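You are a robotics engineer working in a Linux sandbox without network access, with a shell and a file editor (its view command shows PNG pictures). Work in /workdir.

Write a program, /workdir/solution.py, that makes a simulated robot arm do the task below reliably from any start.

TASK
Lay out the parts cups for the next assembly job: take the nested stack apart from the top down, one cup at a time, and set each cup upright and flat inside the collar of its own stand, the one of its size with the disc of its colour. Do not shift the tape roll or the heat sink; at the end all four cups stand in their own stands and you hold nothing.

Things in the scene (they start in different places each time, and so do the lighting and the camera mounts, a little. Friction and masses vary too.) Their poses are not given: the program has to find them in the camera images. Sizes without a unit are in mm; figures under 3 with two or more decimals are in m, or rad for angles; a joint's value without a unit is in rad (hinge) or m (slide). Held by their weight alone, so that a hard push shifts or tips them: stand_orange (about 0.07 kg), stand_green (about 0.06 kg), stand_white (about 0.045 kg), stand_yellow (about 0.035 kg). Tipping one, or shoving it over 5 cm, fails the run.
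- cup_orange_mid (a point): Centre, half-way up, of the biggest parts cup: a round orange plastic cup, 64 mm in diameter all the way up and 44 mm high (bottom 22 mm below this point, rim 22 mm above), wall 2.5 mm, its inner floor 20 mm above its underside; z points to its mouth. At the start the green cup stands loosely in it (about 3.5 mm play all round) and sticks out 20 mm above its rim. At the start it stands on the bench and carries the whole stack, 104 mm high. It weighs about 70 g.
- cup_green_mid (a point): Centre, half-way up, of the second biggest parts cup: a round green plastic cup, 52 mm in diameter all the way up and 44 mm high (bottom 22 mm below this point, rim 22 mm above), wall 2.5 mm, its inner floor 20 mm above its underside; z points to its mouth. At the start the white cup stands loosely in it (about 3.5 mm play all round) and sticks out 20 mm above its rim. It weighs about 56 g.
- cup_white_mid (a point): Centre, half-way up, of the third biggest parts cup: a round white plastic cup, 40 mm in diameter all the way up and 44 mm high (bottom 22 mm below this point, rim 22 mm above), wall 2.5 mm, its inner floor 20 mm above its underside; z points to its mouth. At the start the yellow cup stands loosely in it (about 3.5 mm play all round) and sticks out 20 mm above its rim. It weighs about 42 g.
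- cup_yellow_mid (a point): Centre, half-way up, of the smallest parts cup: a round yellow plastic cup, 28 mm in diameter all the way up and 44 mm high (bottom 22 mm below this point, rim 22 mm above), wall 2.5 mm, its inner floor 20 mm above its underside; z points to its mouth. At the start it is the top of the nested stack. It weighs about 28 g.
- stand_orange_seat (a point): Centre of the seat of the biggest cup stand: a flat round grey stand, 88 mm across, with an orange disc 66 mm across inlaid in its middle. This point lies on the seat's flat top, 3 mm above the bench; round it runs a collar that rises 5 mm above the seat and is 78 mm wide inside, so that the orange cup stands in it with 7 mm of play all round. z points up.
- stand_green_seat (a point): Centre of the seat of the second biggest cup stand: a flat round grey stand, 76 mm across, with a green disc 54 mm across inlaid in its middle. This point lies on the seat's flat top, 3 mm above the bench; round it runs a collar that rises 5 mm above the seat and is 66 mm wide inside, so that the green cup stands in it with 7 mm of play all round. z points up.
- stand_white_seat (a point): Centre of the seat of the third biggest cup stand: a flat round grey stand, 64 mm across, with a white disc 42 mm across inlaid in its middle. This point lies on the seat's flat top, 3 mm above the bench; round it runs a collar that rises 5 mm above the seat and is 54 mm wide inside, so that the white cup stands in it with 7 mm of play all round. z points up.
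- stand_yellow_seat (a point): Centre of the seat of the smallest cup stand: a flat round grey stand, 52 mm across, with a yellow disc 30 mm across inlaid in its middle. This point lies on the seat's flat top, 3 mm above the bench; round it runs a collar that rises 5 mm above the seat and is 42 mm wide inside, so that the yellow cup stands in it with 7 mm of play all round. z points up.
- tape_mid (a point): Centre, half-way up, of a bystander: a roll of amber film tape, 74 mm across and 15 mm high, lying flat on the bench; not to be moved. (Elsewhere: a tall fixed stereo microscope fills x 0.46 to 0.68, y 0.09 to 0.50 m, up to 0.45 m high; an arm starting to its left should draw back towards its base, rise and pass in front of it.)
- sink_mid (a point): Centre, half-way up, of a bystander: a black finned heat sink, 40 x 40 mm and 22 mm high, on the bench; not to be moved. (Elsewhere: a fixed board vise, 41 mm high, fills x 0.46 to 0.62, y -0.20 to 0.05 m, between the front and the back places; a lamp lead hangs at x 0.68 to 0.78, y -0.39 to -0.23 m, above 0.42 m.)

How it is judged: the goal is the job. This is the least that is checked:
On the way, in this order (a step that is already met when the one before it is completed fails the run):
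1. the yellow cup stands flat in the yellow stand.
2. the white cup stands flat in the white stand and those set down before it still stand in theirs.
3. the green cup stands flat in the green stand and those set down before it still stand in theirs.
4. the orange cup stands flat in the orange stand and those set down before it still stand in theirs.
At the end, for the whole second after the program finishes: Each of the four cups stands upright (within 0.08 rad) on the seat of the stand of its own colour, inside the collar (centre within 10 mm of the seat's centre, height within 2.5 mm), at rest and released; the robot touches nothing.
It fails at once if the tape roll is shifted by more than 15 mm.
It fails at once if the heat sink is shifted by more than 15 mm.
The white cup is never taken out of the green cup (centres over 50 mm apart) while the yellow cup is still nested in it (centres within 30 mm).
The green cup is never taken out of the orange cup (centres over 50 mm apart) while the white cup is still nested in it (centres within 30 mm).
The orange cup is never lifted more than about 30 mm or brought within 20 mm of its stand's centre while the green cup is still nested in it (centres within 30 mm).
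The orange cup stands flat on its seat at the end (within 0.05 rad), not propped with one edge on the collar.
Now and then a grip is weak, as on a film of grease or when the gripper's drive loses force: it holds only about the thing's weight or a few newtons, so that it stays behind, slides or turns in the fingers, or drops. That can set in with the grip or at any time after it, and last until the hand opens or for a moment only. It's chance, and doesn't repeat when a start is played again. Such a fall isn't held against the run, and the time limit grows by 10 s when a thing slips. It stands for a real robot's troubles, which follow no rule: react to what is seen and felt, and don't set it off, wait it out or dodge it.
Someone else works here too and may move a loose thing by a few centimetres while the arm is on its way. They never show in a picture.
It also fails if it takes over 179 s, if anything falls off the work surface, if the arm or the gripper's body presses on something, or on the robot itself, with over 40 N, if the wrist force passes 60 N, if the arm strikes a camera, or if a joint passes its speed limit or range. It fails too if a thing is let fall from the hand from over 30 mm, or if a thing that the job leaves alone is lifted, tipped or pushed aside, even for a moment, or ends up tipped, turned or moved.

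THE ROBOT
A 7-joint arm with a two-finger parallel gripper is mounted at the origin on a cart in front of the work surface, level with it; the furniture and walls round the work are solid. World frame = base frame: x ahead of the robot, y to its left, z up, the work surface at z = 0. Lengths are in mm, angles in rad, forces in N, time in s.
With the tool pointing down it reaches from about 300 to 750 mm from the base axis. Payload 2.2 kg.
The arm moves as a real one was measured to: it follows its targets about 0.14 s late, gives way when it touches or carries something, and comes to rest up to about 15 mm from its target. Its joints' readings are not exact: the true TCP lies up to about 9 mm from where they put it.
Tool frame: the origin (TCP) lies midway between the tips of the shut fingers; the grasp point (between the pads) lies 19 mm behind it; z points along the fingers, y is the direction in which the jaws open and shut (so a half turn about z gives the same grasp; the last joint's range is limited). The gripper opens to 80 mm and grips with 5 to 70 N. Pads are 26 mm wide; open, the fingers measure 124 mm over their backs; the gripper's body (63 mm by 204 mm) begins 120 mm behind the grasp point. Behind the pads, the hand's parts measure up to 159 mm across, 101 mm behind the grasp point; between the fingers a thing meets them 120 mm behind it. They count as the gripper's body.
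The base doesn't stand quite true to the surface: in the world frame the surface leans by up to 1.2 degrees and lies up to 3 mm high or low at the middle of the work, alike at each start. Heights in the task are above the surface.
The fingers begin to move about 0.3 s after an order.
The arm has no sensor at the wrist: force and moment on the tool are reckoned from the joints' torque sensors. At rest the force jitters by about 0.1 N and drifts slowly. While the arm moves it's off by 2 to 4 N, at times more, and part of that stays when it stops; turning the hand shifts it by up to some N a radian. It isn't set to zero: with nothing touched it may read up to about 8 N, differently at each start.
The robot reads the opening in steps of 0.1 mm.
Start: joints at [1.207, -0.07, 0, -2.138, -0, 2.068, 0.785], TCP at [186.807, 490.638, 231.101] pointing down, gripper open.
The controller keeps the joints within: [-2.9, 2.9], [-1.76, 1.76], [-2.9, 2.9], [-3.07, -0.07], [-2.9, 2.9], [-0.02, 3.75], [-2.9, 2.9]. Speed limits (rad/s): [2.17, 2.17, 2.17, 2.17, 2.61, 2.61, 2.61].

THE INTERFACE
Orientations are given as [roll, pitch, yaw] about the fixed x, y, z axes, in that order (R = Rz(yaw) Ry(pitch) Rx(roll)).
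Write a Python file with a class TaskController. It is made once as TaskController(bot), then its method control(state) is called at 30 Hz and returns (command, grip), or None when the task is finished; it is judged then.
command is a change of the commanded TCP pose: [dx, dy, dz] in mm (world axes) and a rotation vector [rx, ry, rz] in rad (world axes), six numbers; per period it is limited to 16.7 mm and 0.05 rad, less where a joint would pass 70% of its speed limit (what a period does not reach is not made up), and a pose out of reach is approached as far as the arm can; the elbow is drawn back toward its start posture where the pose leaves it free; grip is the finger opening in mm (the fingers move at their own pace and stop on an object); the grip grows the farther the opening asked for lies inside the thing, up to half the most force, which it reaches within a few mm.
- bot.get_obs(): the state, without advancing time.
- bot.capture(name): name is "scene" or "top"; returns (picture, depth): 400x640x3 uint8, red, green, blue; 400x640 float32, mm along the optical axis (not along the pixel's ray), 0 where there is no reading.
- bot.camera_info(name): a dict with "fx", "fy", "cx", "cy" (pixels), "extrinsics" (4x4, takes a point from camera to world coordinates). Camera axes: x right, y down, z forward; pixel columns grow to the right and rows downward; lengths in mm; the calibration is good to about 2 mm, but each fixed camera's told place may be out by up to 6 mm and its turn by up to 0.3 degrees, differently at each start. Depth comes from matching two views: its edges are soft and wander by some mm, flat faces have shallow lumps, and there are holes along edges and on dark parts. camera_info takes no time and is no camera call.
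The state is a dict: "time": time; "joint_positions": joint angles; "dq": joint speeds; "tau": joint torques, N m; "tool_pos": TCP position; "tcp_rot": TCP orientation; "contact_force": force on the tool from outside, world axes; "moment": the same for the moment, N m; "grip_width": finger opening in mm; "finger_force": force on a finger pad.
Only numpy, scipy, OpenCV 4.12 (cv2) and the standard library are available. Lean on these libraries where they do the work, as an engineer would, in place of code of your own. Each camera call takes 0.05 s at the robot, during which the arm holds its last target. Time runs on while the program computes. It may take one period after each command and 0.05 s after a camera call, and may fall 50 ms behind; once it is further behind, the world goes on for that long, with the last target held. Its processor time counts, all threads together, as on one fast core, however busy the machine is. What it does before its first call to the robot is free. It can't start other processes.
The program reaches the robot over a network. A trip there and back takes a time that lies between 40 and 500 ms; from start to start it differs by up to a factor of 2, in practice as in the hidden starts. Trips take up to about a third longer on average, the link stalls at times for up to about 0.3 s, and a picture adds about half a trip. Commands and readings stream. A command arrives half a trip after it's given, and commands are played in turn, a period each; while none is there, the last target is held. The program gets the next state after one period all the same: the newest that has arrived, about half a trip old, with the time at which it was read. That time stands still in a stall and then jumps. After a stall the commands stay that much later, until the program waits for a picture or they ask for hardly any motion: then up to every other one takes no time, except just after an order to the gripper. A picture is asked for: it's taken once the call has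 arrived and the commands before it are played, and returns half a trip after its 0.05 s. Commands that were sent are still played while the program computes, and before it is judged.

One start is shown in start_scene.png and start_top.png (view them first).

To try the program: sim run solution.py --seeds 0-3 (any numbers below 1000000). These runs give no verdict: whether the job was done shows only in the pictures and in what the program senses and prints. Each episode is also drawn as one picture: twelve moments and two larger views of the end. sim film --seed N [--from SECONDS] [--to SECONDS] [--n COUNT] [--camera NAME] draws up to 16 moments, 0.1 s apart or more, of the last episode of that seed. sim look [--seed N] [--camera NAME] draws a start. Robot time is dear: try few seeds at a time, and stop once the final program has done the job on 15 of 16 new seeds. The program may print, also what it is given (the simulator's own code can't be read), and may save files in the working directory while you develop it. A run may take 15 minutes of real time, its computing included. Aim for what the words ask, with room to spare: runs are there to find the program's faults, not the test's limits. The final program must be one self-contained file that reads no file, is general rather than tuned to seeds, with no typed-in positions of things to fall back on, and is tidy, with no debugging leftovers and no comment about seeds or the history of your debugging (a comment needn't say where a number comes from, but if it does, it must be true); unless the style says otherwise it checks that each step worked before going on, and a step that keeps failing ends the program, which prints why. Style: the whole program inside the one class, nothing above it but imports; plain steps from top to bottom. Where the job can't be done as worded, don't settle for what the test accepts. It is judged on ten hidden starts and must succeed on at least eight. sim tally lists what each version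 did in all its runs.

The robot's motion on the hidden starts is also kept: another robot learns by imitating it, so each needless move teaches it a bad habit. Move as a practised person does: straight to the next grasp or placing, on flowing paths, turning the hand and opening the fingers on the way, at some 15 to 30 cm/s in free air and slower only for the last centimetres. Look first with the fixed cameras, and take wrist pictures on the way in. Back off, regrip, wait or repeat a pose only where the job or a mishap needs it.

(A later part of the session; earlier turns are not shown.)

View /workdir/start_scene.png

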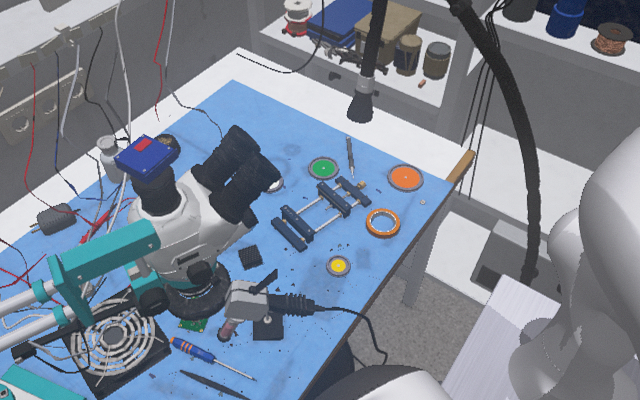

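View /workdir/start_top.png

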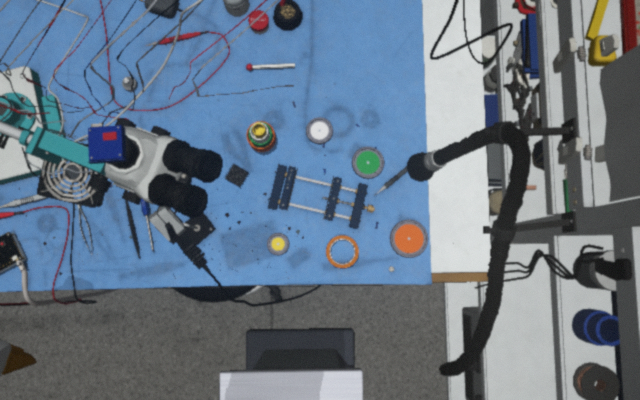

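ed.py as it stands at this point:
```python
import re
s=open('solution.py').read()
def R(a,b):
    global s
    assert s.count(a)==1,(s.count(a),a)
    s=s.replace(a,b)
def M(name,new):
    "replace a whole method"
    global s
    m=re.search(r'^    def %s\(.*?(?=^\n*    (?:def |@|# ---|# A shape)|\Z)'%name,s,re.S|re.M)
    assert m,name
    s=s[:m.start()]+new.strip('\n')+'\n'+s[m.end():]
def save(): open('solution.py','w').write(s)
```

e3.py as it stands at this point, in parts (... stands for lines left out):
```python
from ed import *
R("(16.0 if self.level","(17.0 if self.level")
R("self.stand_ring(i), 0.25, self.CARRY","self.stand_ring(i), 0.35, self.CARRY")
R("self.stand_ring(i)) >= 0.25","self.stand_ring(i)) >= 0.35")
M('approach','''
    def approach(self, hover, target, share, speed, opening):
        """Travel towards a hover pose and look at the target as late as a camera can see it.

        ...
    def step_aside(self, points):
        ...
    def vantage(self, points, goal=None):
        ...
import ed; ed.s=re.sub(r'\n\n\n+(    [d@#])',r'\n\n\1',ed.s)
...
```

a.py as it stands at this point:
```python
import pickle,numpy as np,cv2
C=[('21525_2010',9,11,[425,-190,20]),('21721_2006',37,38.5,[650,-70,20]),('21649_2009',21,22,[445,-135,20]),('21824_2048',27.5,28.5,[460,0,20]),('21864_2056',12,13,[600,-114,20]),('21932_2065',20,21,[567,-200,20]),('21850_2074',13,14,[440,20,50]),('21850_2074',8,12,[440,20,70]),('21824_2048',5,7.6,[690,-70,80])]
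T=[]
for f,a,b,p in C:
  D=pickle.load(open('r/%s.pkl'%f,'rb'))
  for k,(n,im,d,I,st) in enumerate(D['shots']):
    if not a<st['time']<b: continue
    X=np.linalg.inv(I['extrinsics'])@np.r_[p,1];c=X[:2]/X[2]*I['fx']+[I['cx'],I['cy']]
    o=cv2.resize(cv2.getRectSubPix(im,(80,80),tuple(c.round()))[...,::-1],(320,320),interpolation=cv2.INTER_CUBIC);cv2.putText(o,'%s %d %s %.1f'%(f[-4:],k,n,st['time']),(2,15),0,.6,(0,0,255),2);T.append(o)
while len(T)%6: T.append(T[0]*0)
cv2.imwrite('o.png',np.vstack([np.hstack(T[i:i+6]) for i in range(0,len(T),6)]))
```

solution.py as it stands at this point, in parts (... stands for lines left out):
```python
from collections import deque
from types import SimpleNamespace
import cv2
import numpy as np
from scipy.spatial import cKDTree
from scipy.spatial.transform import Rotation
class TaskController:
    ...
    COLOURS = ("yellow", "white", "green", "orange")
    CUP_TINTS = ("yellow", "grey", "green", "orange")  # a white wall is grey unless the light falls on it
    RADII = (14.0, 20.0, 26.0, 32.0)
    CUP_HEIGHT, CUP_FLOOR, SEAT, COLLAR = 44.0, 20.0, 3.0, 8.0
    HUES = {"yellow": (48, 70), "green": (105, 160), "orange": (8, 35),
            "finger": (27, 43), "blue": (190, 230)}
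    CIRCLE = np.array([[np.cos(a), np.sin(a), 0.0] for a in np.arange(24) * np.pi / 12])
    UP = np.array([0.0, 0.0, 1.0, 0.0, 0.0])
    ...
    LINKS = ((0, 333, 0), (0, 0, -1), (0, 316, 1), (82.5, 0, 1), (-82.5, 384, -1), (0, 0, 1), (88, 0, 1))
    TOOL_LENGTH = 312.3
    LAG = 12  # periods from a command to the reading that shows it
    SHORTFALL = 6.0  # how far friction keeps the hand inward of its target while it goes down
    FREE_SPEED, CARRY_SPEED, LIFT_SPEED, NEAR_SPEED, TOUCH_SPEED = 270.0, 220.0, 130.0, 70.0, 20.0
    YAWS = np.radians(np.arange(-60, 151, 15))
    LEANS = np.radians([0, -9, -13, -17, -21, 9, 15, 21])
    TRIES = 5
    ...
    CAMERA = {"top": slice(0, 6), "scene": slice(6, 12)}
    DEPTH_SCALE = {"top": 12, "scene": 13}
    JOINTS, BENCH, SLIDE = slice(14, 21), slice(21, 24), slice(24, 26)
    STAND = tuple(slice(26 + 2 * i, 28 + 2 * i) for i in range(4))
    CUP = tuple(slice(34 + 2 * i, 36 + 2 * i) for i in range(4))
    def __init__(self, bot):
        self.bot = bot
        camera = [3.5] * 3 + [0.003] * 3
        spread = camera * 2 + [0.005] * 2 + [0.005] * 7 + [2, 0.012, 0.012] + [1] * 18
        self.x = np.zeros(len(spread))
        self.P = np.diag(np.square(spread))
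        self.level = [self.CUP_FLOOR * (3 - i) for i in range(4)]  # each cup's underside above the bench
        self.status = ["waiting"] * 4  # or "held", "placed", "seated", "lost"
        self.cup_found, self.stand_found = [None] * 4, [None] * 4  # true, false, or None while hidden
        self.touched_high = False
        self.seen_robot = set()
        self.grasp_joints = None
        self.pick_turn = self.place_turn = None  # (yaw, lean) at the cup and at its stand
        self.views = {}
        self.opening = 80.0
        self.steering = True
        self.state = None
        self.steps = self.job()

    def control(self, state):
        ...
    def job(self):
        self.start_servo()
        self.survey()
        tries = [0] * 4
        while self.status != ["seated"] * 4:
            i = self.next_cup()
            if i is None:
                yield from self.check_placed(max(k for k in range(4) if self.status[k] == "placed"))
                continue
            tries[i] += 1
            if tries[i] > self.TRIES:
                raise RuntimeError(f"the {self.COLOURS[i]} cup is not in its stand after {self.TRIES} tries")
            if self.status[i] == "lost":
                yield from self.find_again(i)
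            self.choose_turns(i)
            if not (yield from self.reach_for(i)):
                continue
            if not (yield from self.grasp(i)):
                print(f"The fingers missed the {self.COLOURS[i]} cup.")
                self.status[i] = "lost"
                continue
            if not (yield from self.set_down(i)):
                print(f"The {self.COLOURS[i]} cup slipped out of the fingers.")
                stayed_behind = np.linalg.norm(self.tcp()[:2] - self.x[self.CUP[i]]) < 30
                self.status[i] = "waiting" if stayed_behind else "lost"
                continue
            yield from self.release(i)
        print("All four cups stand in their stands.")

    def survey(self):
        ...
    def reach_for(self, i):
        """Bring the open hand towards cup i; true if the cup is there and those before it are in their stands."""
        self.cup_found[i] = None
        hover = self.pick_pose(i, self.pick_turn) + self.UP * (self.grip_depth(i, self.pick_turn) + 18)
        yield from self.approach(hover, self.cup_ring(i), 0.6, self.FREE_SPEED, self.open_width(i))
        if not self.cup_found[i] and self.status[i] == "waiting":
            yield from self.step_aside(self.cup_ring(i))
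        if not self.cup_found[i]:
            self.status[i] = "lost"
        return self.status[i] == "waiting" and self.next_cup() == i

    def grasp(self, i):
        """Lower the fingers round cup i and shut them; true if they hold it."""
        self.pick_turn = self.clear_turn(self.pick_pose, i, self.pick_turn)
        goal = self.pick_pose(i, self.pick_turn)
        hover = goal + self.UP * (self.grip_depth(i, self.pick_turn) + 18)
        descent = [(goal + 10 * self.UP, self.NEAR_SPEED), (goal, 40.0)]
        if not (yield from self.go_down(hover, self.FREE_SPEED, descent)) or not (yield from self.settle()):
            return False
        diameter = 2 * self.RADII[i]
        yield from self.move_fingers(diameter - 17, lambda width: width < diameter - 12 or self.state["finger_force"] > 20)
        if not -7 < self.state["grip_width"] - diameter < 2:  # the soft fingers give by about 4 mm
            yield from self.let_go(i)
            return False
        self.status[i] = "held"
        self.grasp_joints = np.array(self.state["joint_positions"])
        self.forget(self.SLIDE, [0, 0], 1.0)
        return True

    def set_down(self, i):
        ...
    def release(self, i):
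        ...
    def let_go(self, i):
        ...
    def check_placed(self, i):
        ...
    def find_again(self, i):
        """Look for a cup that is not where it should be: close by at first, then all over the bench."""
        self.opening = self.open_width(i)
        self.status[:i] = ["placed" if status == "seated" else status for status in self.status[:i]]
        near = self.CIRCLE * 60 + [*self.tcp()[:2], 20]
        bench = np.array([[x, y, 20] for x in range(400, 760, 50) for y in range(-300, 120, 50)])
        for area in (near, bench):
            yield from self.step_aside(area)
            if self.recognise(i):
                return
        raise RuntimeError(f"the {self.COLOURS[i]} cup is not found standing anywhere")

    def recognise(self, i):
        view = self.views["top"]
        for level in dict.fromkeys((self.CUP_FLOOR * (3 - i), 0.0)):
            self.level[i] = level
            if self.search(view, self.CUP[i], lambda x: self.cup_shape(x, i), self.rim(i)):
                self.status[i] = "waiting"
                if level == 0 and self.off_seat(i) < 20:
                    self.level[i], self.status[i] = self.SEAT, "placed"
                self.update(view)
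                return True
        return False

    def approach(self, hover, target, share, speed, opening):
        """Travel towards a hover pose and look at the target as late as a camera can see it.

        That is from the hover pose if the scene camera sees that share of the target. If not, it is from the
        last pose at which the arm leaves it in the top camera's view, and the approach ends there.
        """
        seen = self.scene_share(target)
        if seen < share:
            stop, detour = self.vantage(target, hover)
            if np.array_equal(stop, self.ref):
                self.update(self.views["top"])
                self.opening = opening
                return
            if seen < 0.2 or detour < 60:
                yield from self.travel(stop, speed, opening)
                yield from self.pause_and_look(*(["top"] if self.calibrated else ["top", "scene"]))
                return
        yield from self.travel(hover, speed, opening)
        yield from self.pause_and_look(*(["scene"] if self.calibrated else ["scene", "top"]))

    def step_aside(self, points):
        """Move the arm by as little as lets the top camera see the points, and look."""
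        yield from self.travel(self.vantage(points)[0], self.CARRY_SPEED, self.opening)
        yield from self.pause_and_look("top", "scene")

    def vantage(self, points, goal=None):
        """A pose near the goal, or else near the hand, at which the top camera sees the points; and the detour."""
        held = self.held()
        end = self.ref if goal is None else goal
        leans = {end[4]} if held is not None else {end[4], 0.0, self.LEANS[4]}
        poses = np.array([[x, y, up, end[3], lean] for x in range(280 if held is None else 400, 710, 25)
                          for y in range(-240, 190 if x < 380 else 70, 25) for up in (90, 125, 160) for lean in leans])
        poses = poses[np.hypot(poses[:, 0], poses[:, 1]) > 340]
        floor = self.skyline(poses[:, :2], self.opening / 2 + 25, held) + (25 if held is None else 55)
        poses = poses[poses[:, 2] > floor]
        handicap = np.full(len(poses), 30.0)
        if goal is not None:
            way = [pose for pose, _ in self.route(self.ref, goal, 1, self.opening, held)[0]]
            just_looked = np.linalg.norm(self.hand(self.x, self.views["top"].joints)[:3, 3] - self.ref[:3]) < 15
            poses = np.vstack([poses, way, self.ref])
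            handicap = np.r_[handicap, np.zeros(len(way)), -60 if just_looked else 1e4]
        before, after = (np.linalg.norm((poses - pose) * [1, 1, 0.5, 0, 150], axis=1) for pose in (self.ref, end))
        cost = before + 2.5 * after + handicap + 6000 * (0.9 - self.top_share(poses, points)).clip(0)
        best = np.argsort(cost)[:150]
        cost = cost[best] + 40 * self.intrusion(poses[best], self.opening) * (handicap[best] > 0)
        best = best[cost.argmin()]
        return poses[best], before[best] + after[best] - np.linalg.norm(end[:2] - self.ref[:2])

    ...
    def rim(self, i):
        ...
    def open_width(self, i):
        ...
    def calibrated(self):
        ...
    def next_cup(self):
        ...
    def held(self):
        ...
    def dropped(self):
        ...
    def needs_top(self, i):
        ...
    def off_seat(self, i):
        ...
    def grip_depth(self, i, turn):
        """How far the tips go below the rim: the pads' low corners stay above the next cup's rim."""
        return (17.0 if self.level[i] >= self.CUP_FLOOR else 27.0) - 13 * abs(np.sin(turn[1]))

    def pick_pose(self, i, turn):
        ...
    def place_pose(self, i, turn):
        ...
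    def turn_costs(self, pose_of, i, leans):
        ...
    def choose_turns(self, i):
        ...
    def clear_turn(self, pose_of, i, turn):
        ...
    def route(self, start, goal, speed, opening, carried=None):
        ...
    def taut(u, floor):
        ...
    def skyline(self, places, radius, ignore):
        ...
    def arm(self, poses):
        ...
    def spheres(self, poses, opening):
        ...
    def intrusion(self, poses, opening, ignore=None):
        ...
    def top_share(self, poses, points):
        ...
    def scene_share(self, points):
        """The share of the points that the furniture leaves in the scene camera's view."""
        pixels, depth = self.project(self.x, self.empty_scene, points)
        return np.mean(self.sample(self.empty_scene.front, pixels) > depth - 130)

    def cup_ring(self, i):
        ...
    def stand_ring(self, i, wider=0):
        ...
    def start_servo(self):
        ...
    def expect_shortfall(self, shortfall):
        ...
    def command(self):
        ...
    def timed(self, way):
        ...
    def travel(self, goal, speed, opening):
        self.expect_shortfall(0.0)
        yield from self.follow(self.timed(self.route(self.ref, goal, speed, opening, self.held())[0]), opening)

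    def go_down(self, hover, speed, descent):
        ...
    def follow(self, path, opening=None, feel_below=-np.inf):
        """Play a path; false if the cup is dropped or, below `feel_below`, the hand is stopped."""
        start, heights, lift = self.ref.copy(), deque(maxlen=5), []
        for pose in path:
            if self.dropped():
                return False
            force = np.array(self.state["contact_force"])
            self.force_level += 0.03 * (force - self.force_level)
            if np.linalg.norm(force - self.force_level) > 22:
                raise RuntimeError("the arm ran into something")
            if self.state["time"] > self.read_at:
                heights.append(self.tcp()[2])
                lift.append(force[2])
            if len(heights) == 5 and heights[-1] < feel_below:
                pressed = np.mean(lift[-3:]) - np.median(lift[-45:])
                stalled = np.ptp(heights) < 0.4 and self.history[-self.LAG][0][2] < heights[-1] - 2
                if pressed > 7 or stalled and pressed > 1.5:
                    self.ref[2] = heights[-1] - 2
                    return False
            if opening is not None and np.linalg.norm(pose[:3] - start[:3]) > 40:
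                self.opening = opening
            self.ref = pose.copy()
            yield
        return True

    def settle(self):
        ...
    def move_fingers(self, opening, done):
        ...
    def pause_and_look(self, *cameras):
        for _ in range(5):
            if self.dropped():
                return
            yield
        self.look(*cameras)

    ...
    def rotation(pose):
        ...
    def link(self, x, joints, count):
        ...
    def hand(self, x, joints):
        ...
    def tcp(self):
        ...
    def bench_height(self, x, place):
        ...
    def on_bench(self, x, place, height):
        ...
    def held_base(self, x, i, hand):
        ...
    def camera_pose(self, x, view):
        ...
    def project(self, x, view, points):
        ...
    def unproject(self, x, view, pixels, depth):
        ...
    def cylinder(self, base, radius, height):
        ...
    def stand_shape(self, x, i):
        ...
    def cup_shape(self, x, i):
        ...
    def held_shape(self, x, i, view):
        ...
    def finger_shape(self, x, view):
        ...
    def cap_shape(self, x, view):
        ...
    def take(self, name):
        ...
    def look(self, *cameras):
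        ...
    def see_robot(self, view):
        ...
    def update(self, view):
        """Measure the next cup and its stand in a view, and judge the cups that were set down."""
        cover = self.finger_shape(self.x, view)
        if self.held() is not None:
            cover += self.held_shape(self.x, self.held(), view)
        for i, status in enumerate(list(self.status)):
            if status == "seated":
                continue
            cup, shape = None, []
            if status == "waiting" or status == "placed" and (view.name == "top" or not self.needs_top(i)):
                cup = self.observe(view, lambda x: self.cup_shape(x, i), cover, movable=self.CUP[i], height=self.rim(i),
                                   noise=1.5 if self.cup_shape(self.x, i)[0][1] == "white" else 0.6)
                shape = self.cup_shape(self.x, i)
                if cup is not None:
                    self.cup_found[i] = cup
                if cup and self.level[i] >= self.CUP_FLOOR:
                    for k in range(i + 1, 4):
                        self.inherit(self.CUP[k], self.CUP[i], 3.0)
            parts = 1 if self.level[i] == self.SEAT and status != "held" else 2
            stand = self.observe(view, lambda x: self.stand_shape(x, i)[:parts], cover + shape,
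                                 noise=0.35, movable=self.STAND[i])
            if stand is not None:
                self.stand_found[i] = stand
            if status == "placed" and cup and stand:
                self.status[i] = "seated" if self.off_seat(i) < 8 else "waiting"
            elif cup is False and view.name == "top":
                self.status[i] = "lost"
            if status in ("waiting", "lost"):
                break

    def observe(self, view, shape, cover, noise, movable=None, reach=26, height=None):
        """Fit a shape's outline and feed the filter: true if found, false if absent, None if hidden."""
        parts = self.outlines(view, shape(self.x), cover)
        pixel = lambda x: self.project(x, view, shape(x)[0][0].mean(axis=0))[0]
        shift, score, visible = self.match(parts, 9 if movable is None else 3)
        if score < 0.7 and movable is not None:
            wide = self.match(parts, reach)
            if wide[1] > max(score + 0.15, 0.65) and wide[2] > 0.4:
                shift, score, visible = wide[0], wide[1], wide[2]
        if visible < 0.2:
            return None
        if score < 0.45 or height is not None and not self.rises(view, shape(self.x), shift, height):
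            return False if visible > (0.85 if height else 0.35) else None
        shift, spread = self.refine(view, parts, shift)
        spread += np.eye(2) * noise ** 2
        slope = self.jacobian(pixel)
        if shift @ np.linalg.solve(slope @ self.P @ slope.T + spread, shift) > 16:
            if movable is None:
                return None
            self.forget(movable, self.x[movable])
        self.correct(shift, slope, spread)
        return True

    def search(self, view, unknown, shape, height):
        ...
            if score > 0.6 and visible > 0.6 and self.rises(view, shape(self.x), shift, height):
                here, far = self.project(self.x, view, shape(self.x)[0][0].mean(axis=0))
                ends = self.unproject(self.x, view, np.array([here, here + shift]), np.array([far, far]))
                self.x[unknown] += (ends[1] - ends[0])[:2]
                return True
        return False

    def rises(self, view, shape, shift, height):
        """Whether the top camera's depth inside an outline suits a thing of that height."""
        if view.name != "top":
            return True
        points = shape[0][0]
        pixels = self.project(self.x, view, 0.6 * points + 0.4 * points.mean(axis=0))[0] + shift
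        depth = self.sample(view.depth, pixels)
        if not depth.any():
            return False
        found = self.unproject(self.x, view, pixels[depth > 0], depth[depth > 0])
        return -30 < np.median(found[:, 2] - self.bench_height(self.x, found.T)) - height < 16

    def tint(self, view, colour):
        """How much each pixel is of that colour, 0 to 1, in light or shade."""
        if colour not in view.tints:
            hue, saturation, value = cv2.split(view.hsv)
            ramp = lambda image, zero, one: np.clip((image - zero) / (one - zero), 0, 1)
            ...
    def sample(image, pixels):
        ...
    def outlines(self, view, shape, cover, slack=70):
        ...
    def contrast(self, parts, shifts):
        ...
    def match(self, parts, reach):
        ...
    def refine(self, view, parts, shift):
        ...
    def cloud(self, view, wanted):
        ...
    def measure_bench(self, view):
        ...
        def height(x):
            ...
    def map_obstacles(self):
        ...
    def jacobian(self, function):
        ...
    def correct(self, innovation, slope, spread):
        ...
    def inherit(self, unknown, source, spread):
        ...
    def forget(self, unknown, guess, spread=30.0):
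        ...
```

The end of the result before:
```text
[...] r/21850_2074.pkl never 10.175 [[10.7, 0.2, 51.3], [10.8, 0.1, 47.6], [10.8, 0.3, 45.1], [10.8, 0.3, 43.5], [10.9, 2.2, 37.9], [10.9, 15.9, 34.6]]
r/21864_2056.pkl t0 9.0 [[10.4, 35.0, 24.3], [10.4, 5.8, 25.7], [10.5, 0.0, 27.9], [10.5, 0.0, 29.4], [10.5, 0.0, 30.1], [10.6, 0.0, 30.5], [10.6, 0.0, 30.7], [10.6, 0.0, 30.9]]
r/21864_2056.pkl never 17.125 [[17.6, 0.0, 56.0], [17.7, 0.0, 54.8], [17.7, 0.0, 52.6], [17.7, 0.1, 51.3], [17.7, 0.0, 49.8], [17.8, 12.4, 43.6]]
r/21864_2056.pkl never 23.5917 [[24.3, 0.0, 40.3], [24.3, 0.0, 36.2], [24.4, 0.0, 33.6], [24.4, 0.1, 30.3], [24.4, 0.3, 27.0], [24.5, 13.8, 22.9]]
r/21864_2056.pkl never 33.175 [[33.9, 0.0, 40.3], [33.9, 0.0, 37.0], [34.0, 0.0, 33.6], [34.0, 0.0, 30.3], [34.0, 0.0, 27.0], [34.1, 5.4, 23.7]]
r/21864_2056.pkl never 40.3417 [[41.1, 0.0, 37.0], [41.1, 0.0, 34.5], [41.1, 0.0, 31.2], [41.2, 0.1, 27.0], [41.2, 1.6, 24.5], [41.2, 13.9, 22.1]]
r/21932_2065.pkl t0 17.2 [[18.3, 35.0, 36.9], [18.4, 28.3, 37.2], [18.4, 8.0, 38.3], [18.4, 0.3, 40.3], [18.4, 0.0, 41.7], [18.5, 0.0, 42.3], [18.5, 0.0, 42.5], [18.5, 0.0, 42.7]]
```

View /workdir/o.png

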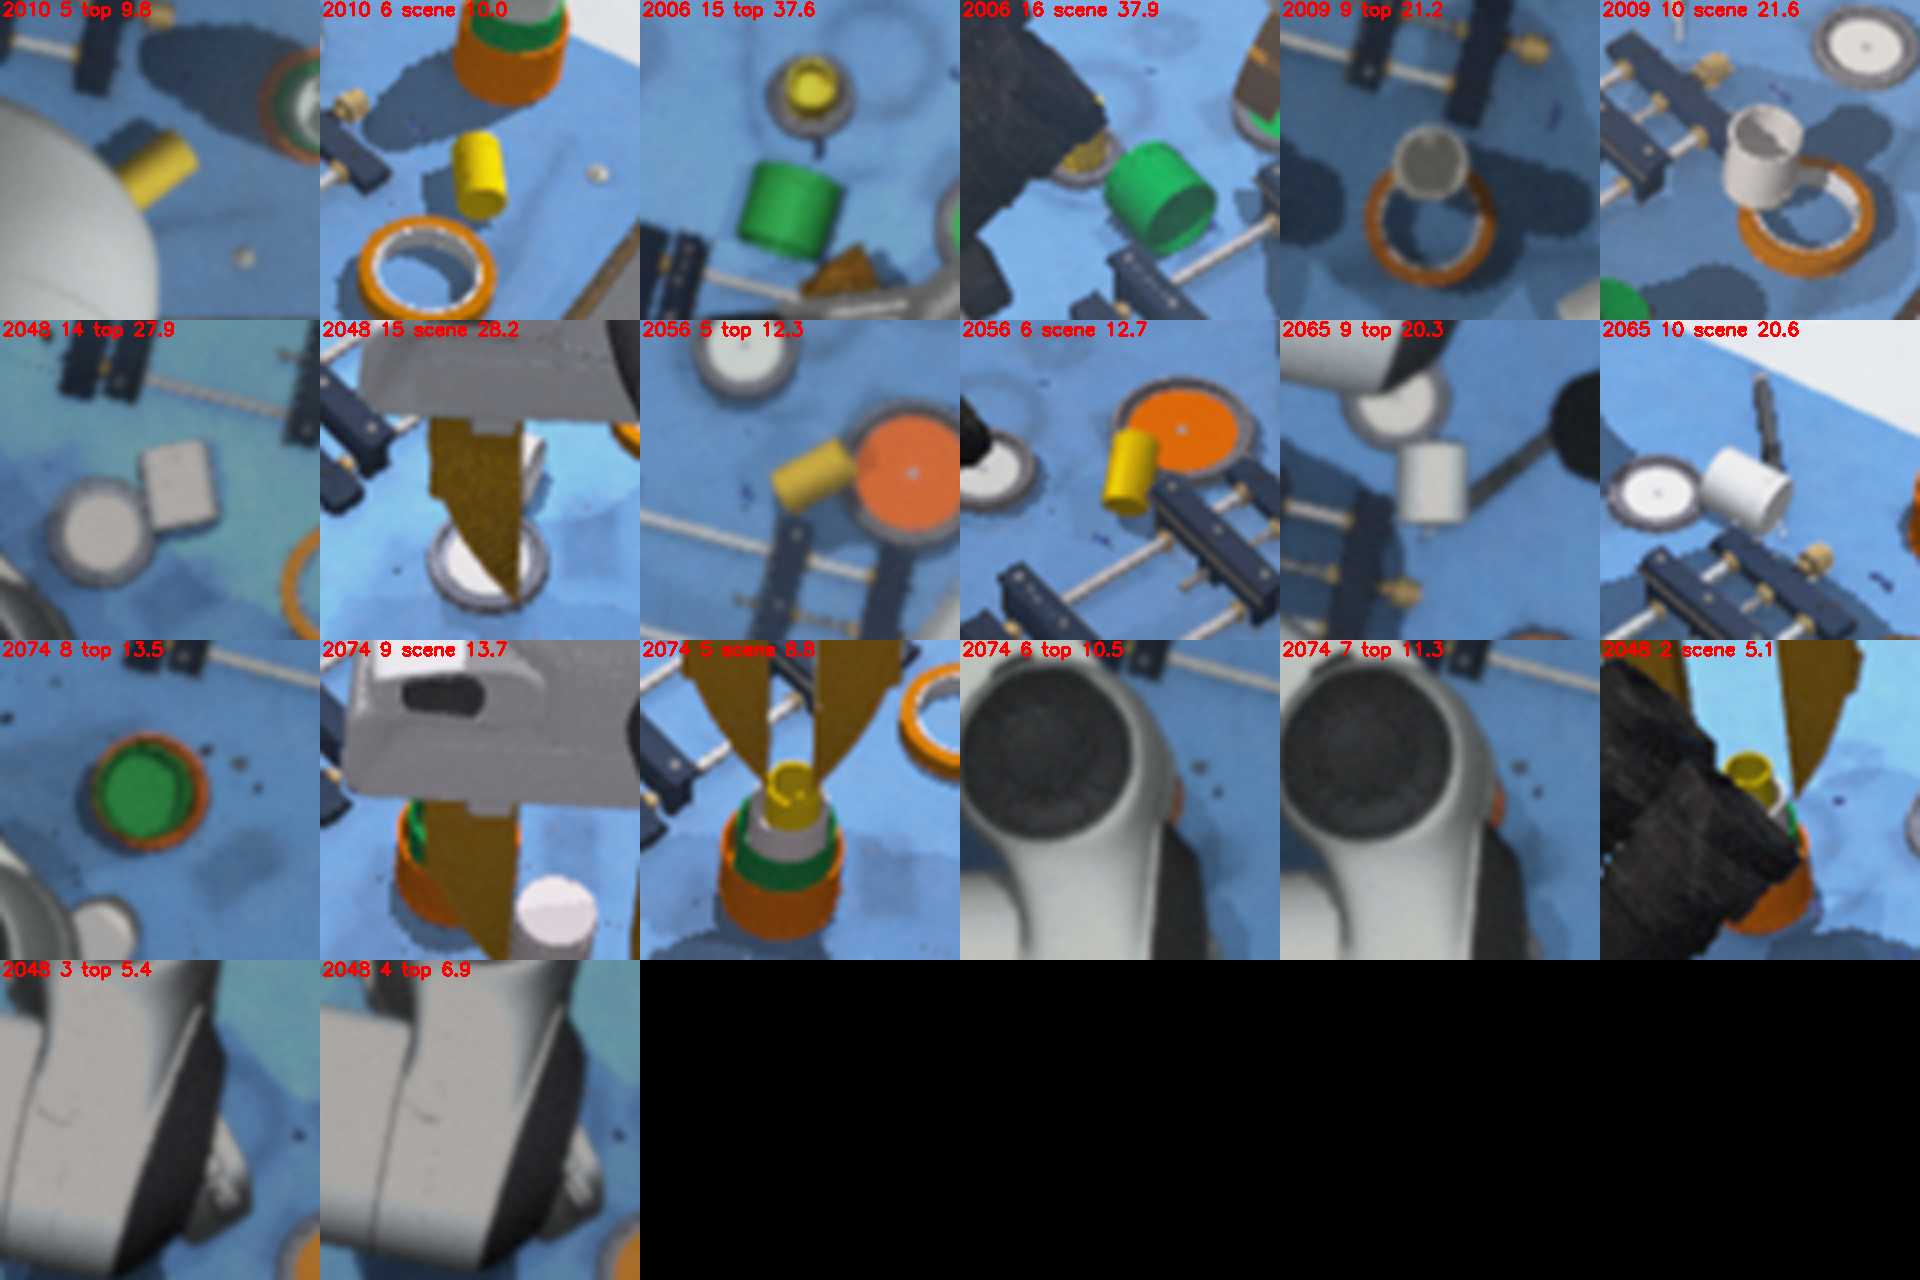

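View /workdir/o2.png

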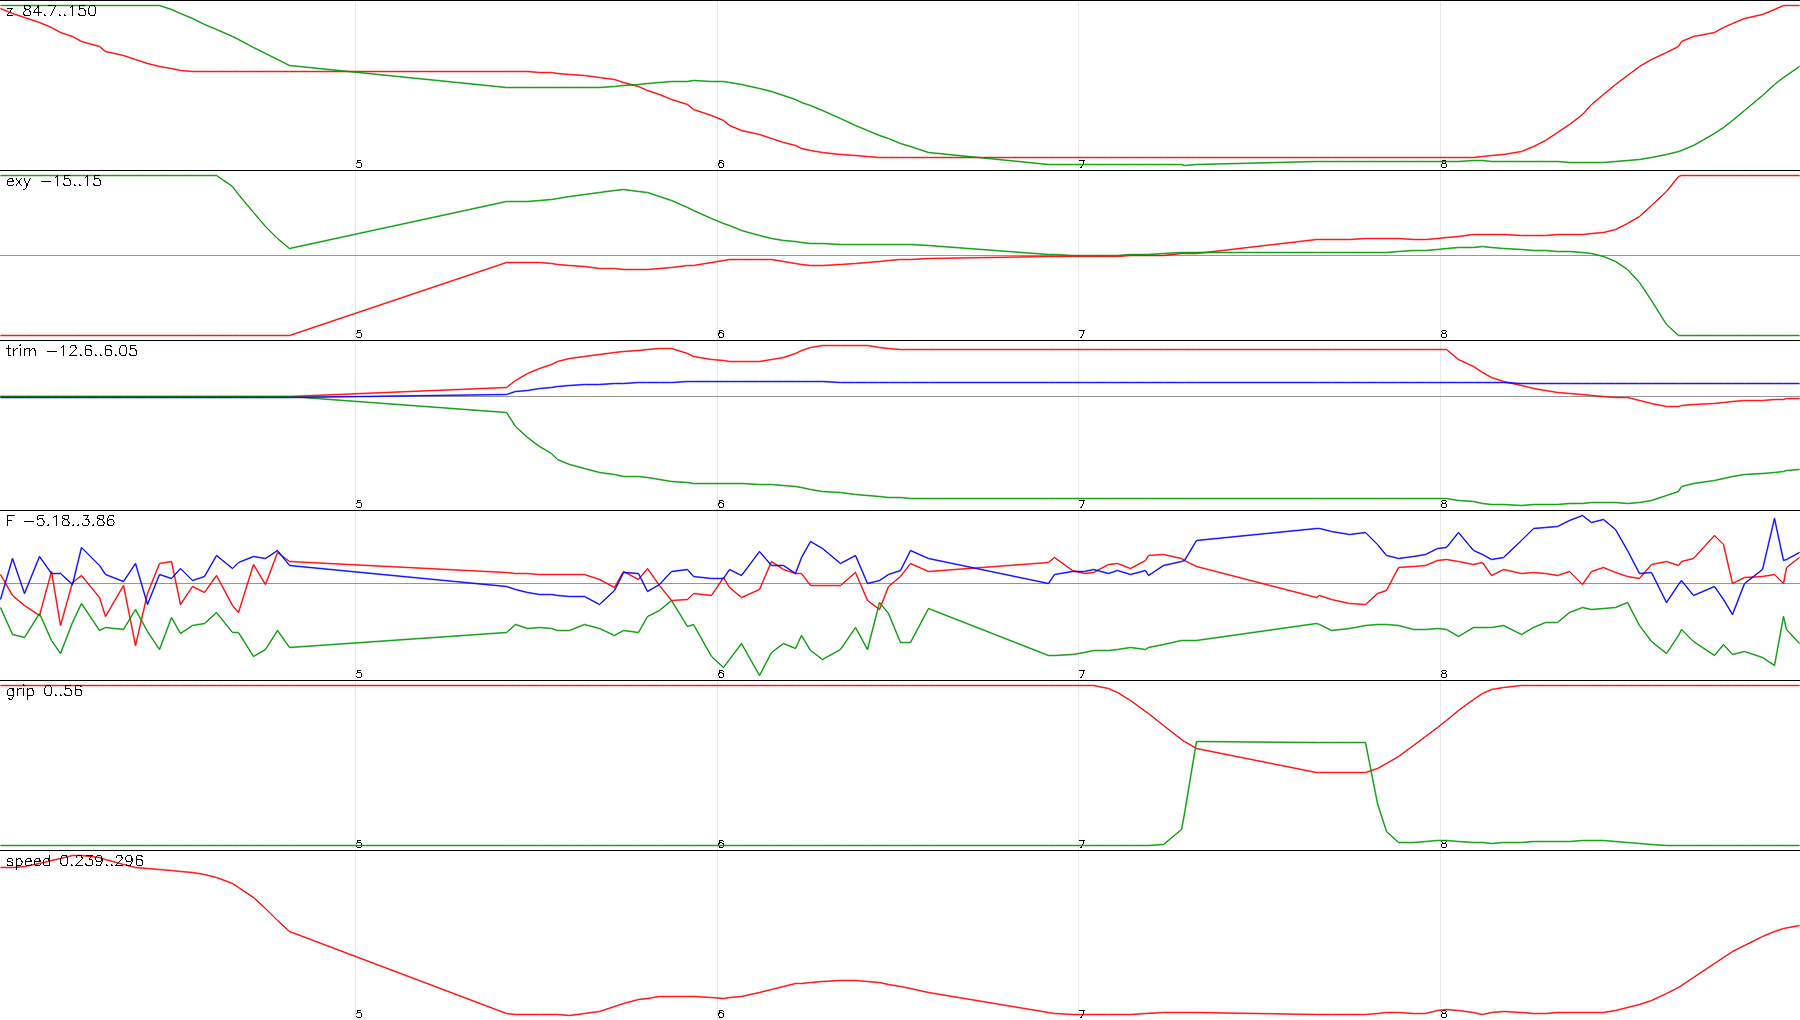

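```bash
cd /workdir; mv r/* old/; cat > rep.py <<'E'
import pickle,glob,numpy as np,sys
from solution import TaskController as T
np.set_printoptions(suppress=True,precision=1,linewidth=170,sign=' ',floatmode='fixed')
class B:
    def __init__(s,S): s.S=S;s.k=-1
    def capture(s,n): s.k+=1; return s.S[s.k][1:3]
    def camera_info(s,n): return s.S[s.k][3]
    def get_obs(s): return s.S[s.k][4]
tq=[st['joint_positions'] for st in pickle.load(open('e/cal1166.pkl','rb'))[2]]
def gap(c,x,q): p=c.hand(x,q)[:3,3]; return np.array([p[2]-c.bench_height(x,p)])
rows=[]
for f in sorted(glob.glob('old/2*.pkl')):
    D=pickle.load(open(f,'rb'));S=D['shots'];c=T(B(S));c.state=S[0][4];c.start_servo();c.map_obstacles=lambda:0;c.survey()
    c.look(S[2][0],S[3][0]);q=S[4][4]['joint_positions'];J=c.jacobian(lambda x:gap(c,x,q))
    p=S[4][4]['tool_pos']
    rows.append(np.r_[p,(p[2]-gap(c,c.x,q))[0],(p[2]-gap(c,D['x'],q))[0],np.sqrt(J@c.P@J.T)[0],[gap(c,D['x'],t)[0] for t in tq],D['x'][14:21]*1e3,D['x'][21:24]*[1,1e3,1e3],len(c.seen_robot)])
R=np.array(rows);R=R[np.lexsort((R[:,0]//560,(R[:,1]+330)//110))]
for r in R: print(r)
print(np.median(R,0),R.std(0))
E
OMP_NUM_THREADS=1 python3 rep.py
```

```text
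[ 457.1 -266.5   92.4    0.5    1.2    3.3    0.3   -0.5    3.9    5.2    1.7    0.1   -1.7   -2.7    0.1   -0.2   11.4    0.1    2.0]
[ 457.2 -256.7   86.8    0.0    1.0    3.5    1.6    0.3    3.2    2.6    1.4   -2.6   -3.1   -4.6   -0.7   -1.3   12.1   -4.7    2.0]
[ 441.6 -259.9   87.8    0.4    0.5    3.5    1.7    0.5    5.1    2.2    3.9   -1.2   -4.0   -3.8    0.2   -0.5   13.1   -3.0    2.0]
[ 448.1 -255.3   91.6    0.6    1.6    3.4    0.2   -0.2    2.5    1.8    2.1   -2.1   -1.0   -0.8   -0.1    0.5   15.8   -6.6    2.0]
[ 450.1 -276.9   90.5    0.4    1.2    3.5    1.4    0.0    1.8    1.1    4.4   -2.2    0.8   -4.1    0.1    0.1   13.1   -3.7    2.0]
[ 440.4 -272.3   91.2    0.4    0.0    3.4    1.8    0.6    4.4    0.3    2.2   -1.4   -2.5   -4.2   -0.0    0.5   14.1   -1.3    2.0]
[ 448.2 -258.5   85.2   -0.6    0.7    3.5    1.5    0.5    4.9    2.3    3.2   -2.4   -0.9   -4.2    0.7   -1.0   13.3   -3.9    2.0]
[ 612.9 -180.4   93.5    2.1    3.8    4.1    0.7   -0.8    5.7    2.8    3.2   -2.4   -2.1   -1.0   -0.2    0.3   10.3    1.2    2.0]
[682.4 -69.1  89.9   1.6   3.0   3.3   2.0  -0.1   3.6   3.8   2.3   0.5   0.3  -3.2   0.2  -0.8  10.5  -7.4   2.0]
[692.2 -76.5  86.6   2.4   4.3   4.2   1.0  -1.2   7.1   4.6   3.8  -0.2  -2.3  -2.0   0.0  -0.5   9.7  -9.1   2.0]
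[436.1  18.8  87.2  -1.8   0.3   3.2   0.8  -0.1   4.1   3.7   3.1  -1.2  -0.9  -2.8   0.4  -0.4  12.0  -0.9   2.0]
[439.9  19.9  86.6  -1.3  -0.2   3.2   1.0  -0.5   5.3   2.9   2.7   0.5  -1.5  -3.9   0.1   0.5  12.7  -4.7   2.0]
[433.9  20.4  88.6  -1.0   0.3   3.2   1.7  -1.0   2.9   1.7   0.7  -4.5  -2.6  -3.4   0.0  -0.7   8.5  -4.7   2.0]
[448.6  27.1  87.3  -1.1   0.3   3.3  -0.9  -0.4   3.9   2.9   3.9  -1.7  -1.7  -1.5   0.1   0.7  16.9  -4.8   2.0]
[443.2  24.5  86.2  -1.3   0.6   3.2  -0.4  -1.0   2.3   4.3   1.2  -1.0   1.4  -3.4   0.3   0.2  13.1  -4.2   2.0]
[439.9  18.4  84.2  -3.3  -9.4   3.3  13.0   8.1   3.1  -3.4   3.9   7.1  -4.4   2.5  -0.4  -3.2  11.5  -4.8   2.0]
[678.3  51.5  93.4   3.2   3.0   3.6   0.9  -0.5   5.8   1.8   1.7  -1.3  -2.3  -5.6   0.4   0.2  13.6  -7.2   2.0]
[680.8  59.5  93.2   3.1   3.2   3.6   1.2  -0.7   5.6   0.5   1.9  -4.2   1.6  -0.4   0.1   0.4  11.8  -4.9   2.0]
[688.5  43.0  90.9   4.2   5.1   3.7  -0.3  -1.6   4.8   2.8   2.4  -3.1   2.4  -2.7   0.4   0.6  11.4  -2.8   2.0]
[695.5  47.9  90.4   2.4   3.4   3.7   0.8  -0.5   3.2   1.9   0.9  -1.6   0.4  -3.1   1.4   0.3  13.4  -6.4   2.0]
[690.4  52.1  93.2   4.7   3.2   3.5   1.8  -0.4   9.0   0.5   3.1  -2.3  -1.5  -3.1   0.5   0.5  11.2  -3.2   2.0]
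[688.0  47.7  92.4   3.6   4.5   3.6   0.2  -1.4   4.1   2.8   0.6  -3.9  -0.6  -3.7   0.1  -0.2  10.5  -4.2   2.0]
[687.2  60.6  90.4   4.7   4.2   3.5   0.7  -1.3   2.6   1.3   3.8  -5.0  -1.3  -4.6   0.5  -0.0  10.2  -2.6   2.0]
[671.8  46.8  90.1   0.5   4.8   4.4  -0.4  -0.6   6.4   6.1   1.2  -2.0  -0.7   0.8  -0.3  -1.1  11.8  -2.9   1.0]
[457.1  19.4  90.2   0.5   1.4   3.5   0.9  -0.5   4.1   2.5   2.3  -1.9  -1.4  -3.1   0.1   0.0  11.9  -4.2   2.0] [ 117.6  135.9    2.8    2.1    2.9    0.3    2.6    1.8    1.6    1.9    1.1    2.3    1.7    1.8    0.4    0.8    1.8    2.3    0.2]
```

```bash
cd /workdir; cat > rig.py <<'E'
import pickle,glob,numpy as np,sys
from solution import TaskController as T
np.set_printoptions(suppress=True,precision=2,linewidth=170,sign=' ',floatmode='fixed')
class B:
    def __init__(s,S): s.S=S;s.k=-1
    def capture(s,n): s.k+=1; return s.S[s.k][1:3]
    def camera_info(s,n): return s.S[s.k][3]
    def get_obs(s): return s.S[s.k][4]
tq=[st['joint_positions'] for st in pickle.load(open('e/cal1166.pkl','rb'))[2]]
def gap(c,x,q): p=c.hand(x,q)[:3,3]; return np.array([p[2]-c.bench_height(x,p)])
runs=[]
for f in sorted(glob.glob('e/cal*.pkl')):
    runs.append([(n,s[n][0][0],s[n][0][1],s[n][1],s['st']) for s in pickle.load(open(f,'rb'))[1] for n in('top','scene')])
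for f in sorted(glob.glob('old/2*.pkl')):
    if '2074' not in f: runs.append(pickle.load(open(f,'rb'))['shots'])
I=slice(14,24);x=P=None
for S in runs:
    c=T(B(S));c.state=S[0][4];c.start_servo();c.map_obstacles=lambda:0
    if x is None:
        for q in tq: c.correct(-gap(c,c.x,q),c.jacobian(lambda x:gap(c,x,q)),np.eye(1)*.1)
    else: c.x[I]=x;c.P[I,I]=P
    c.survey()
    for s in S[2:]:
        v=c.take(s[0])
        if s[0]=='scene' and s[4]['finger_force']>0 or s[4]['time']>8 and s[0]=='scene' and s[4]['grip_width']<55: continue
        c.see_robot(v)
    x,P=c.x[I].copy(),c.P[I,I].copy()
    sc=np.array([1e3]*7+[1,1e3,1e3]);print(x*sc,[gap(c,c.x,q)[0].round(2) for q in tq],c.x[:12]*np.tile([1,1,1,1e3,1e3,1e3],2))
print(np.sqrt(np.diag(P))*sc)
E
OMP_NUM_THREADS=1 python3 rig.py | cut -c1-200 | tail -12
```

```text
[ 5.91  3.65  2.09 -0.40  0.09 -4.14  0.79 -0.12 14.00 -3.84] [np.float64(0.36), np.float64(-0.16)] [ 1.52 -2.45  0.28 -0.81  0.94  1.57  1.20  0.33 -1.10  1.08  0.63  0.19]
[ 5.84  3.58  2.25 -0.19  0.11 -4.29  0.82 -0.02 14.20 -3.92] [np.float64(0.35), np.float64(-0.16)] [-0.63 -2.02 -1.57 -0.17  2.24  0.82  3.00 -1.07 -1.72  0.40 -0.02  0.61]
[ 6.26  3.52  2.14 -0.25  0.15 -4.36  0.75  0.00 14.12 -3.88] [np.float64(0.36), np.float64(-0.19)] [ 0.03 -4.62 -2.31 -1.25 -1.47 -2.96 -0.45 -2.86  0.67 -2.05 -0.02 -1.78]
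[ 6.27  3.51  2.07 -0.34  0.10 -4.39  0.69 -0.04 14.00 -3.93] [np.float64(0.39), np.float64(-0.2)] [-1.21 -1.54 -1.02 -0.42 -0.81 -0.75  1.03  1.20  2.08 -0.66 -0.97  1.92]
[ 6.20  3.45  2.00 -0.22 -0.02 -4.52  0.71  0.03 14.06 -3.89] [np.float64(0.39), np.float64(-0.21)] [ 0.23  2.55 -2.78  2.38 -1.05 -0.53  1.31  1.95 -0.90  1.14  0.96  1.85]
[ 6.19  3.28  2.02 -0.03 -0.28 -4.74  1.24  0.19 14.18 -3.83] [np.float64(0.41), np.float64(-0.22)] [-1.83 -3.59 -4.82 -0.63  1.65  0.81 -0.26  0.02 -2.77  0.48  1.00 -0.25]
[ 6.05  3.32  2.03  0.05 -0.02 -4.91  1.47  0.17 14.18 -3.89] [np.float64(0.42), np.float64(-0.22)] [-0.34  2.62 -1.27  0.26  0.12  2.88  2.67 -0.77  1.62  0.06 -0.43  1.01]
[ 5.78  3.29  2.19  0.03 -0.11 -5.01  1.59  0.16 14.12 -3.90] [np.float64(0.44), np.float64(-0.23)] [ 0.85  0.69 -3.44  0.96 -1.04  2.93  4.07 -0.54  2.62 -1.56 -3.17  1.74]
[ 5.94  3.40  2.20  0.02 -0.16 -4.85  1.60  0.09 14.01 -4.14] [np.float64(0.45), np.float64(-0.23)] [ 1.89 -5.70  0.73 -1.46 -2.65 -0.91  0.81 -3.40 -0.30  0.30 -1.33 -1.12]
[ 6.14  3.67  2.05 -0.18 -0.13 -4.39  1.45 -0.11 13.84 -4.13] [np.float64(0.43), np.float64(-0.2)] [ 0.57 -0.54  1.67  2.60 -3.37 -3.61  4.40  3.68  1.44 -0.40 -3.21  2.45]
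[ 6.10  3.67  2.15 -0.19 -0.16 -4.45  1.62 -0.15 13.84 -4.15] [np.float64(0.47), np.float64(-0.17)] [ 3.92 -3.35 -1.71 -0.53 -1.94  2.48  0.17 -3.46  3.03 -3.13 -2.08 -2.31]
[ 0.82  0.76  0.91  0.89  1.14  1.23  3.95  0.46  0.70  0.94]
```

```bash
cd /workdir; cat > e4.py <<'E'
from ed import *
R('''    LAG = 12''','''    # Calibration of the rig (joint offsets; the bench's height and slopes), refined by the filter in each run.
    JOINT_OFFSETS = (0.0061, 0.0036, 0.0021, -0.0002, -0.0001, -0.0045, 0.0012)
    BENCH_PLANE = (0.1, 0.0155, -0.004)
    LAG = 12''')
R("[0.005] * 7 + [2, 0.012, 0.012]","[0.002] * 7 + [1, 0.002, 0.002]")
R("        self.P = np.diag","        self.x[self.JOINTS], self.x[self.BENCH] = self.JOINT_OFFSETS, self.BENCH_PLANE\n        self.P = np.diag")
R('# or "held", "placed"','# or "gripping", "held", "placed"')
R("(17.0 if self.level","(16.0 if self.level")
R('''cup.")
                self.status[i] = "lost"
                continue
''','''cup.")
                self.status[i] = "waiting"
                self.inherit(self.CUP[i], self.CUP[i], 4.0)
                continue
''')
R('''if stayed_behind else "lost"
''','''if stayed_behind else "lost"
                self.inherit(self.CUP[i], self.CUP[i], 3.0)
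                self.opening = self.open_width(i)
''')
R('''        yield from self.move_fingers(diameter - 17, lambda width: width < diameter - 12 or self.state["finger_force"] > 20)
        if not -7 < self.state["grip_width"] - diameter < 2:  # the soft fingers give by about 4 mm
            yield from self.let_go(i)
            return False
''','''        self.status[i] = "gripping"
        yield from self.move_fingers(diameter - 17, lambda width: width < diameter - 12 or self.state["finger_force"] > 25)
        excess = self.state["grip_width"] - diameter
        if not -7 < excess < 1.5:  # the soft fingers give by about 4 mm
            if excess > 0 and self.level[i] >= self.CUP_FLOOR:  # caught the next cup's rim: the stack is higher
                self.x[self.BENCH.start] += 2.5
            yield from self.move_fingers(min(diameter + excess + 7, 80), lambda width: self.state["finger_force"] < 1)
            return False
''')
R("        self.opening = self.open_width(i)\n        self.status[:i]","        self.status[:i]")
R("self.CIRCLE * 60 + [*self.tcp()[:2], 20]","self.CIRCLE * 90 + [*self.tcp()[:2], 20]")
R("is not found standing anywhere","is not to be seen on the bench")
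M('recognise','''
    def recognise(self, i):
        """Find cup i in the last pictures, in the stack or on the bench; true if it is there."""
        view, colour = self.views["top"], self.COLOURS[i]
        for level in dict.fromkeys((self.CUP_FLOOR * (3 - i), 0.0)):
            self.level[i] = level
            if self.search(view, self.CUP[i], lambda x: self.cup_shape(x, i), self.rim(i)):
                break
        else:
            return False
        if level == 0 and not self.stands_upright(i):
            raise RuntimeError(f"the {colour} cup has fallen over and has to be set upright by hand")
        self.status[i] = "waiting"
        if level == 0 and self.off_seat(i) < 6:
            self.level[i], self.status[i] = self.SEAT, "placed"
        self.update(view)
        return True

    def stands_upright(self, i):
        """Whether a cup on the bench looks more like a standing than a lying one, and is hollow from above."""
        radius, top = self.RADII[i], self.views["top"]
        cover = self.finger_shape(self.x, top)

        def likeness(shape):
            fits = [self.match(self.outlines(view, shape, cover), 5) for view in self.views.values()]
            return sum(score * visible for _, score, visible in fits) / (sum(fit[2] for fit in fits) + 1e-6)

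        centred = self.cylinder([0, 0, -self.CUP_HEIGHT / 2], radius, self.CUP_HEIGHT)
        middle = self.on_bench(self.x, self.x[self.CUP[i]], radius)
        lying = [[(Rotation.from_euler("yz", [np.pi / 2, angle]).apply(centred) + middle, self.CUP_TINTS[i])]
                 for angle in np.arange(12) * np.pi / 12]
        floor = self.CIRCLE * 0.3 * radius + self.on_bench(self.x, self.x[self.CUP[i]], 32)
        return (likeness(self.cup_shape(self.x, i)) > max(map(likeness, lying))
                and self.height_at(top, self.project(self.x, top, floor)[0]) < 38)
''')
M('rises','''
    def rises(self, view, shape, shift, height):
        """Whether the top camera's depth inside an outline suits a thing of that height."""
        points = shape[0][0]
        pixels = self.project(self.x, view, 0.6 * points + 0.4 * points.mean(axis=0))[0] + shift
        return view.name != "top" or -30 < self.height_at(view, pixels) - height < 16

    def height_at(self, view, pixels):
        depth = self.sample(view.depth, pixels)
        found = self.unproject(self.x, view, pixels[depth > 0], depth[depth > 0])
        return np.median(found[:, 2] - self.bench_height(self.x, found.T)) if len(found) else np.nan
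''')
R('''        if score < 0.7 and movable is not None:
            wide = self.match(parts, reach)
            if wide[1] > max(score + 0.15, 0.65) and wide[2] > 0.4:
                shift, score, visible = wide[0], wide[1], wide[2]
''','''        if score < 0.7 and movable is not None:
            wide = self.match(parts, reach)
            if wide[1] > max(score + 0.2, 0.65) and wide[2] > (0.6 if height else 0.4):
                shift, score, visible = wide
''')
R('''if status in ("waiting", "lost"):''','''if status in ("waiting", "gripping", "lost"):''')
R('''        for _ in range(5):
            if self.dropped():
                return
            yield
''','''        for tick in range(45):
            if self.dropped():
                return
            if tick >= 5 and (self.held() is not None or abs(self.state["grip_width"] - self.opening) < 1):
                break
            yield
''')
R('''np.linalg.norm(pose[:3] - start[:3]) > 40:''','''np.linalg.norm(pose[:3] - start[:3]) > 25:''')
R('''self.held())[0]), opening)
''','''self.held())[0]), opening)
        self.opening = opening
''')
R("for up in (90, 125, 160) for lean in leans])","for up in (90, 125, 160, 230) for lean in leans])")
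R("poses = poses[poses[:, 2] > floor]","poses = poses[poses[:, 2] > np.maximum(floor, end[2] - 5)]")
R('''        best = np.argsort(cost)[:150]
''','''        if not self.calibrated:  # the scene camera has yet to see the fingers
            cost += [300 * (1 - self.scene_share(pose[:3] + [[0, 0, 0], [0, 0, 40]])) for pose in poses]
        best = np.argsort(cost)[:200]
''')
R("cost += [300 * (1 - self.scene_share(pose[:3] + [[0, 0, 0], [0, 0, 40]])) for pose in poses]","cost += 300 * (1 - self.scene_share(poses[:, None, :3] + self.CIRCLE[::6] * 30))")
R("return np.mean(self.sample(self.empty_scene.front, pixels) > depth - 130)","return np.mean(self.sample(self.empty_scene.front, pixels) > depth - 130, axis=-1)")
import ed; ed.s=re.sub(r'\n\n\n+(    [d@#])',r'\n\n\1',ed.s)
save()
E
python3 e4.py; cat > t1.py <<'E'
import pickle,numpy as np
from solution import TaskController as T
np.set_printoptions(suppress=True,precision=2,linewidth=170)
class B:
    def __init__(s,S): s.S=S;s.k=-1
    def capture(s,n): s.k+=1; return s.S[s.k][1:3]
    def camera_info(s,n): return s.S[s.k][3]
    def get_obs(s): return s.S[s.k][4]
import time
for f,i,t,tr in [('21525_2010',0,9,'lying'),('21721_2006',2,37,'lying'),('21649_2009',1,21,'tape'),('21824_2048',1,27.5,'lying'),('21864_2056',0,12,'lying'),('21932_2065',1,20,'lying'),('21636_2005',1,21.2,'up'),('21119_1803',3,36.3,'up'),('21124_1802',1,20.3,'nest'),('21110_1800',0,9.5,'nest'),('21850_2074',1,13,'invert'),('21110_1800',0,50,'seated'),('21110_1800',1,50,'seated'),('21292_1879',0,43.2,'seated'),('21292_1879',2,43.2,'seated'),('20794_1641',1,45,'seated'),('20794_1641',3,45,'seated'),('21636_2005',0,50.3,'seated')]:
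    S=pickle.load(open('old/%s.pkl'%f,'rb'))['shots'];c=T(B(S));c.state=S[0][4];c.start_servo();c.map_obstacles=lambda:0;c.survey()
    c.bot.k=[k for k,s in enumerate(S) if s[4]['time']>t][0]-1;c.take('top');c.take('scene');c.status=['seated']*i+['lost']+['waiting']*(3-i)
    H=[];h=c.height_at;c.height_at=lambda *a:(H.append(h(*a)),H[-1])[1]
    t0=time.time()
    try: r=c.recognise(i)
    except RuntimeError as e: r=str(e)[:30]
    print(f,i,tr,'->',r,c.level[i],c.status[i],c.x[c.CUP[i]],np.array(H),'%.2f'%(time.time()-t0))
E
OMP_NUM_THREADS=1 python3 t1.py
```

```text
21525_2010 0 lying -> the yellow cup has fallen over 0.0 lost [ 424.79 -190.71] [ 2.65 30.25 30.24  2.57 30.22] 0.09
21721_2006 2 lying -> True 20.0 waiting [612.81 -64.1 ] [41.64 41.64] 0.04
21649_2009 1 tape -> True 0.0 waiting [ 442.2  -127.82] [34.86 35.75 34.24 35.75] 0.17
21824_2048 1 lying -> the white cup has fallen over  0.0 lost [465.33 -11.08] [37.49] 0.13
21864_2056 0 lying -> the yellow cup has fallen over 0.0 lost [ 597.69 -114.87] [29.77 27.16] 0.08
21932_2065 1 lying -> the white cup has fallen over  0.0 lost [ 567.1  -194.64] [36.72 37.66] 0.17
21636_2005 1 up -> True 0.0 waiting [ 442.93 -184.69] [32.84 34.06 36.22 34.06] 0.14
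21119_1803 3 up -> True 0.0 waiting [431.83  22.74] [ 1.43 18.76 18.32 18.56] 0.09
21124_1802 1 nest -> True 40.0 waiting [692.81  54.55] [61.17 61.1 ] 0.05
21110_1800 0 nest -> True 60.0 waiting [685.67  52.88] [ 4.85 88.77 88.56] 0.03
21850_2074 1 invert -> False 0.0 lost [ 405.31 -335.5 ] [8.49] 0.07
21110_1800 0 seated -> True 3.0 seated [ 443.4  -255.13] [27.31 29.2  31.51 29.8 ] 0.22
21110_1800 1 seated -> False 0.0 lost [ 465.99 -328.81] [] 0.10
21292_1879 0 seated -> True 3.0 seated [ 620.43 -173.1 ] [23.35 22.24 24.22 25.17 23.98] 0.12
21292_1879 2 seated -> True 3.0 seated [ 446.66 -251.18] [24.7  24.43 21.39 23.43] 0.14
20794_1641 1 seated -> False 0.0 lost [ 537.27 -328.77] [] 0.07
20794_1641 3 seated -> True 3.0 seated [684.81  58.01] [23.45 21.31 23.02] 0.12
21636_2005 0 seated -> False 0.0 lost [ 550. -100.] [] 0.01
```

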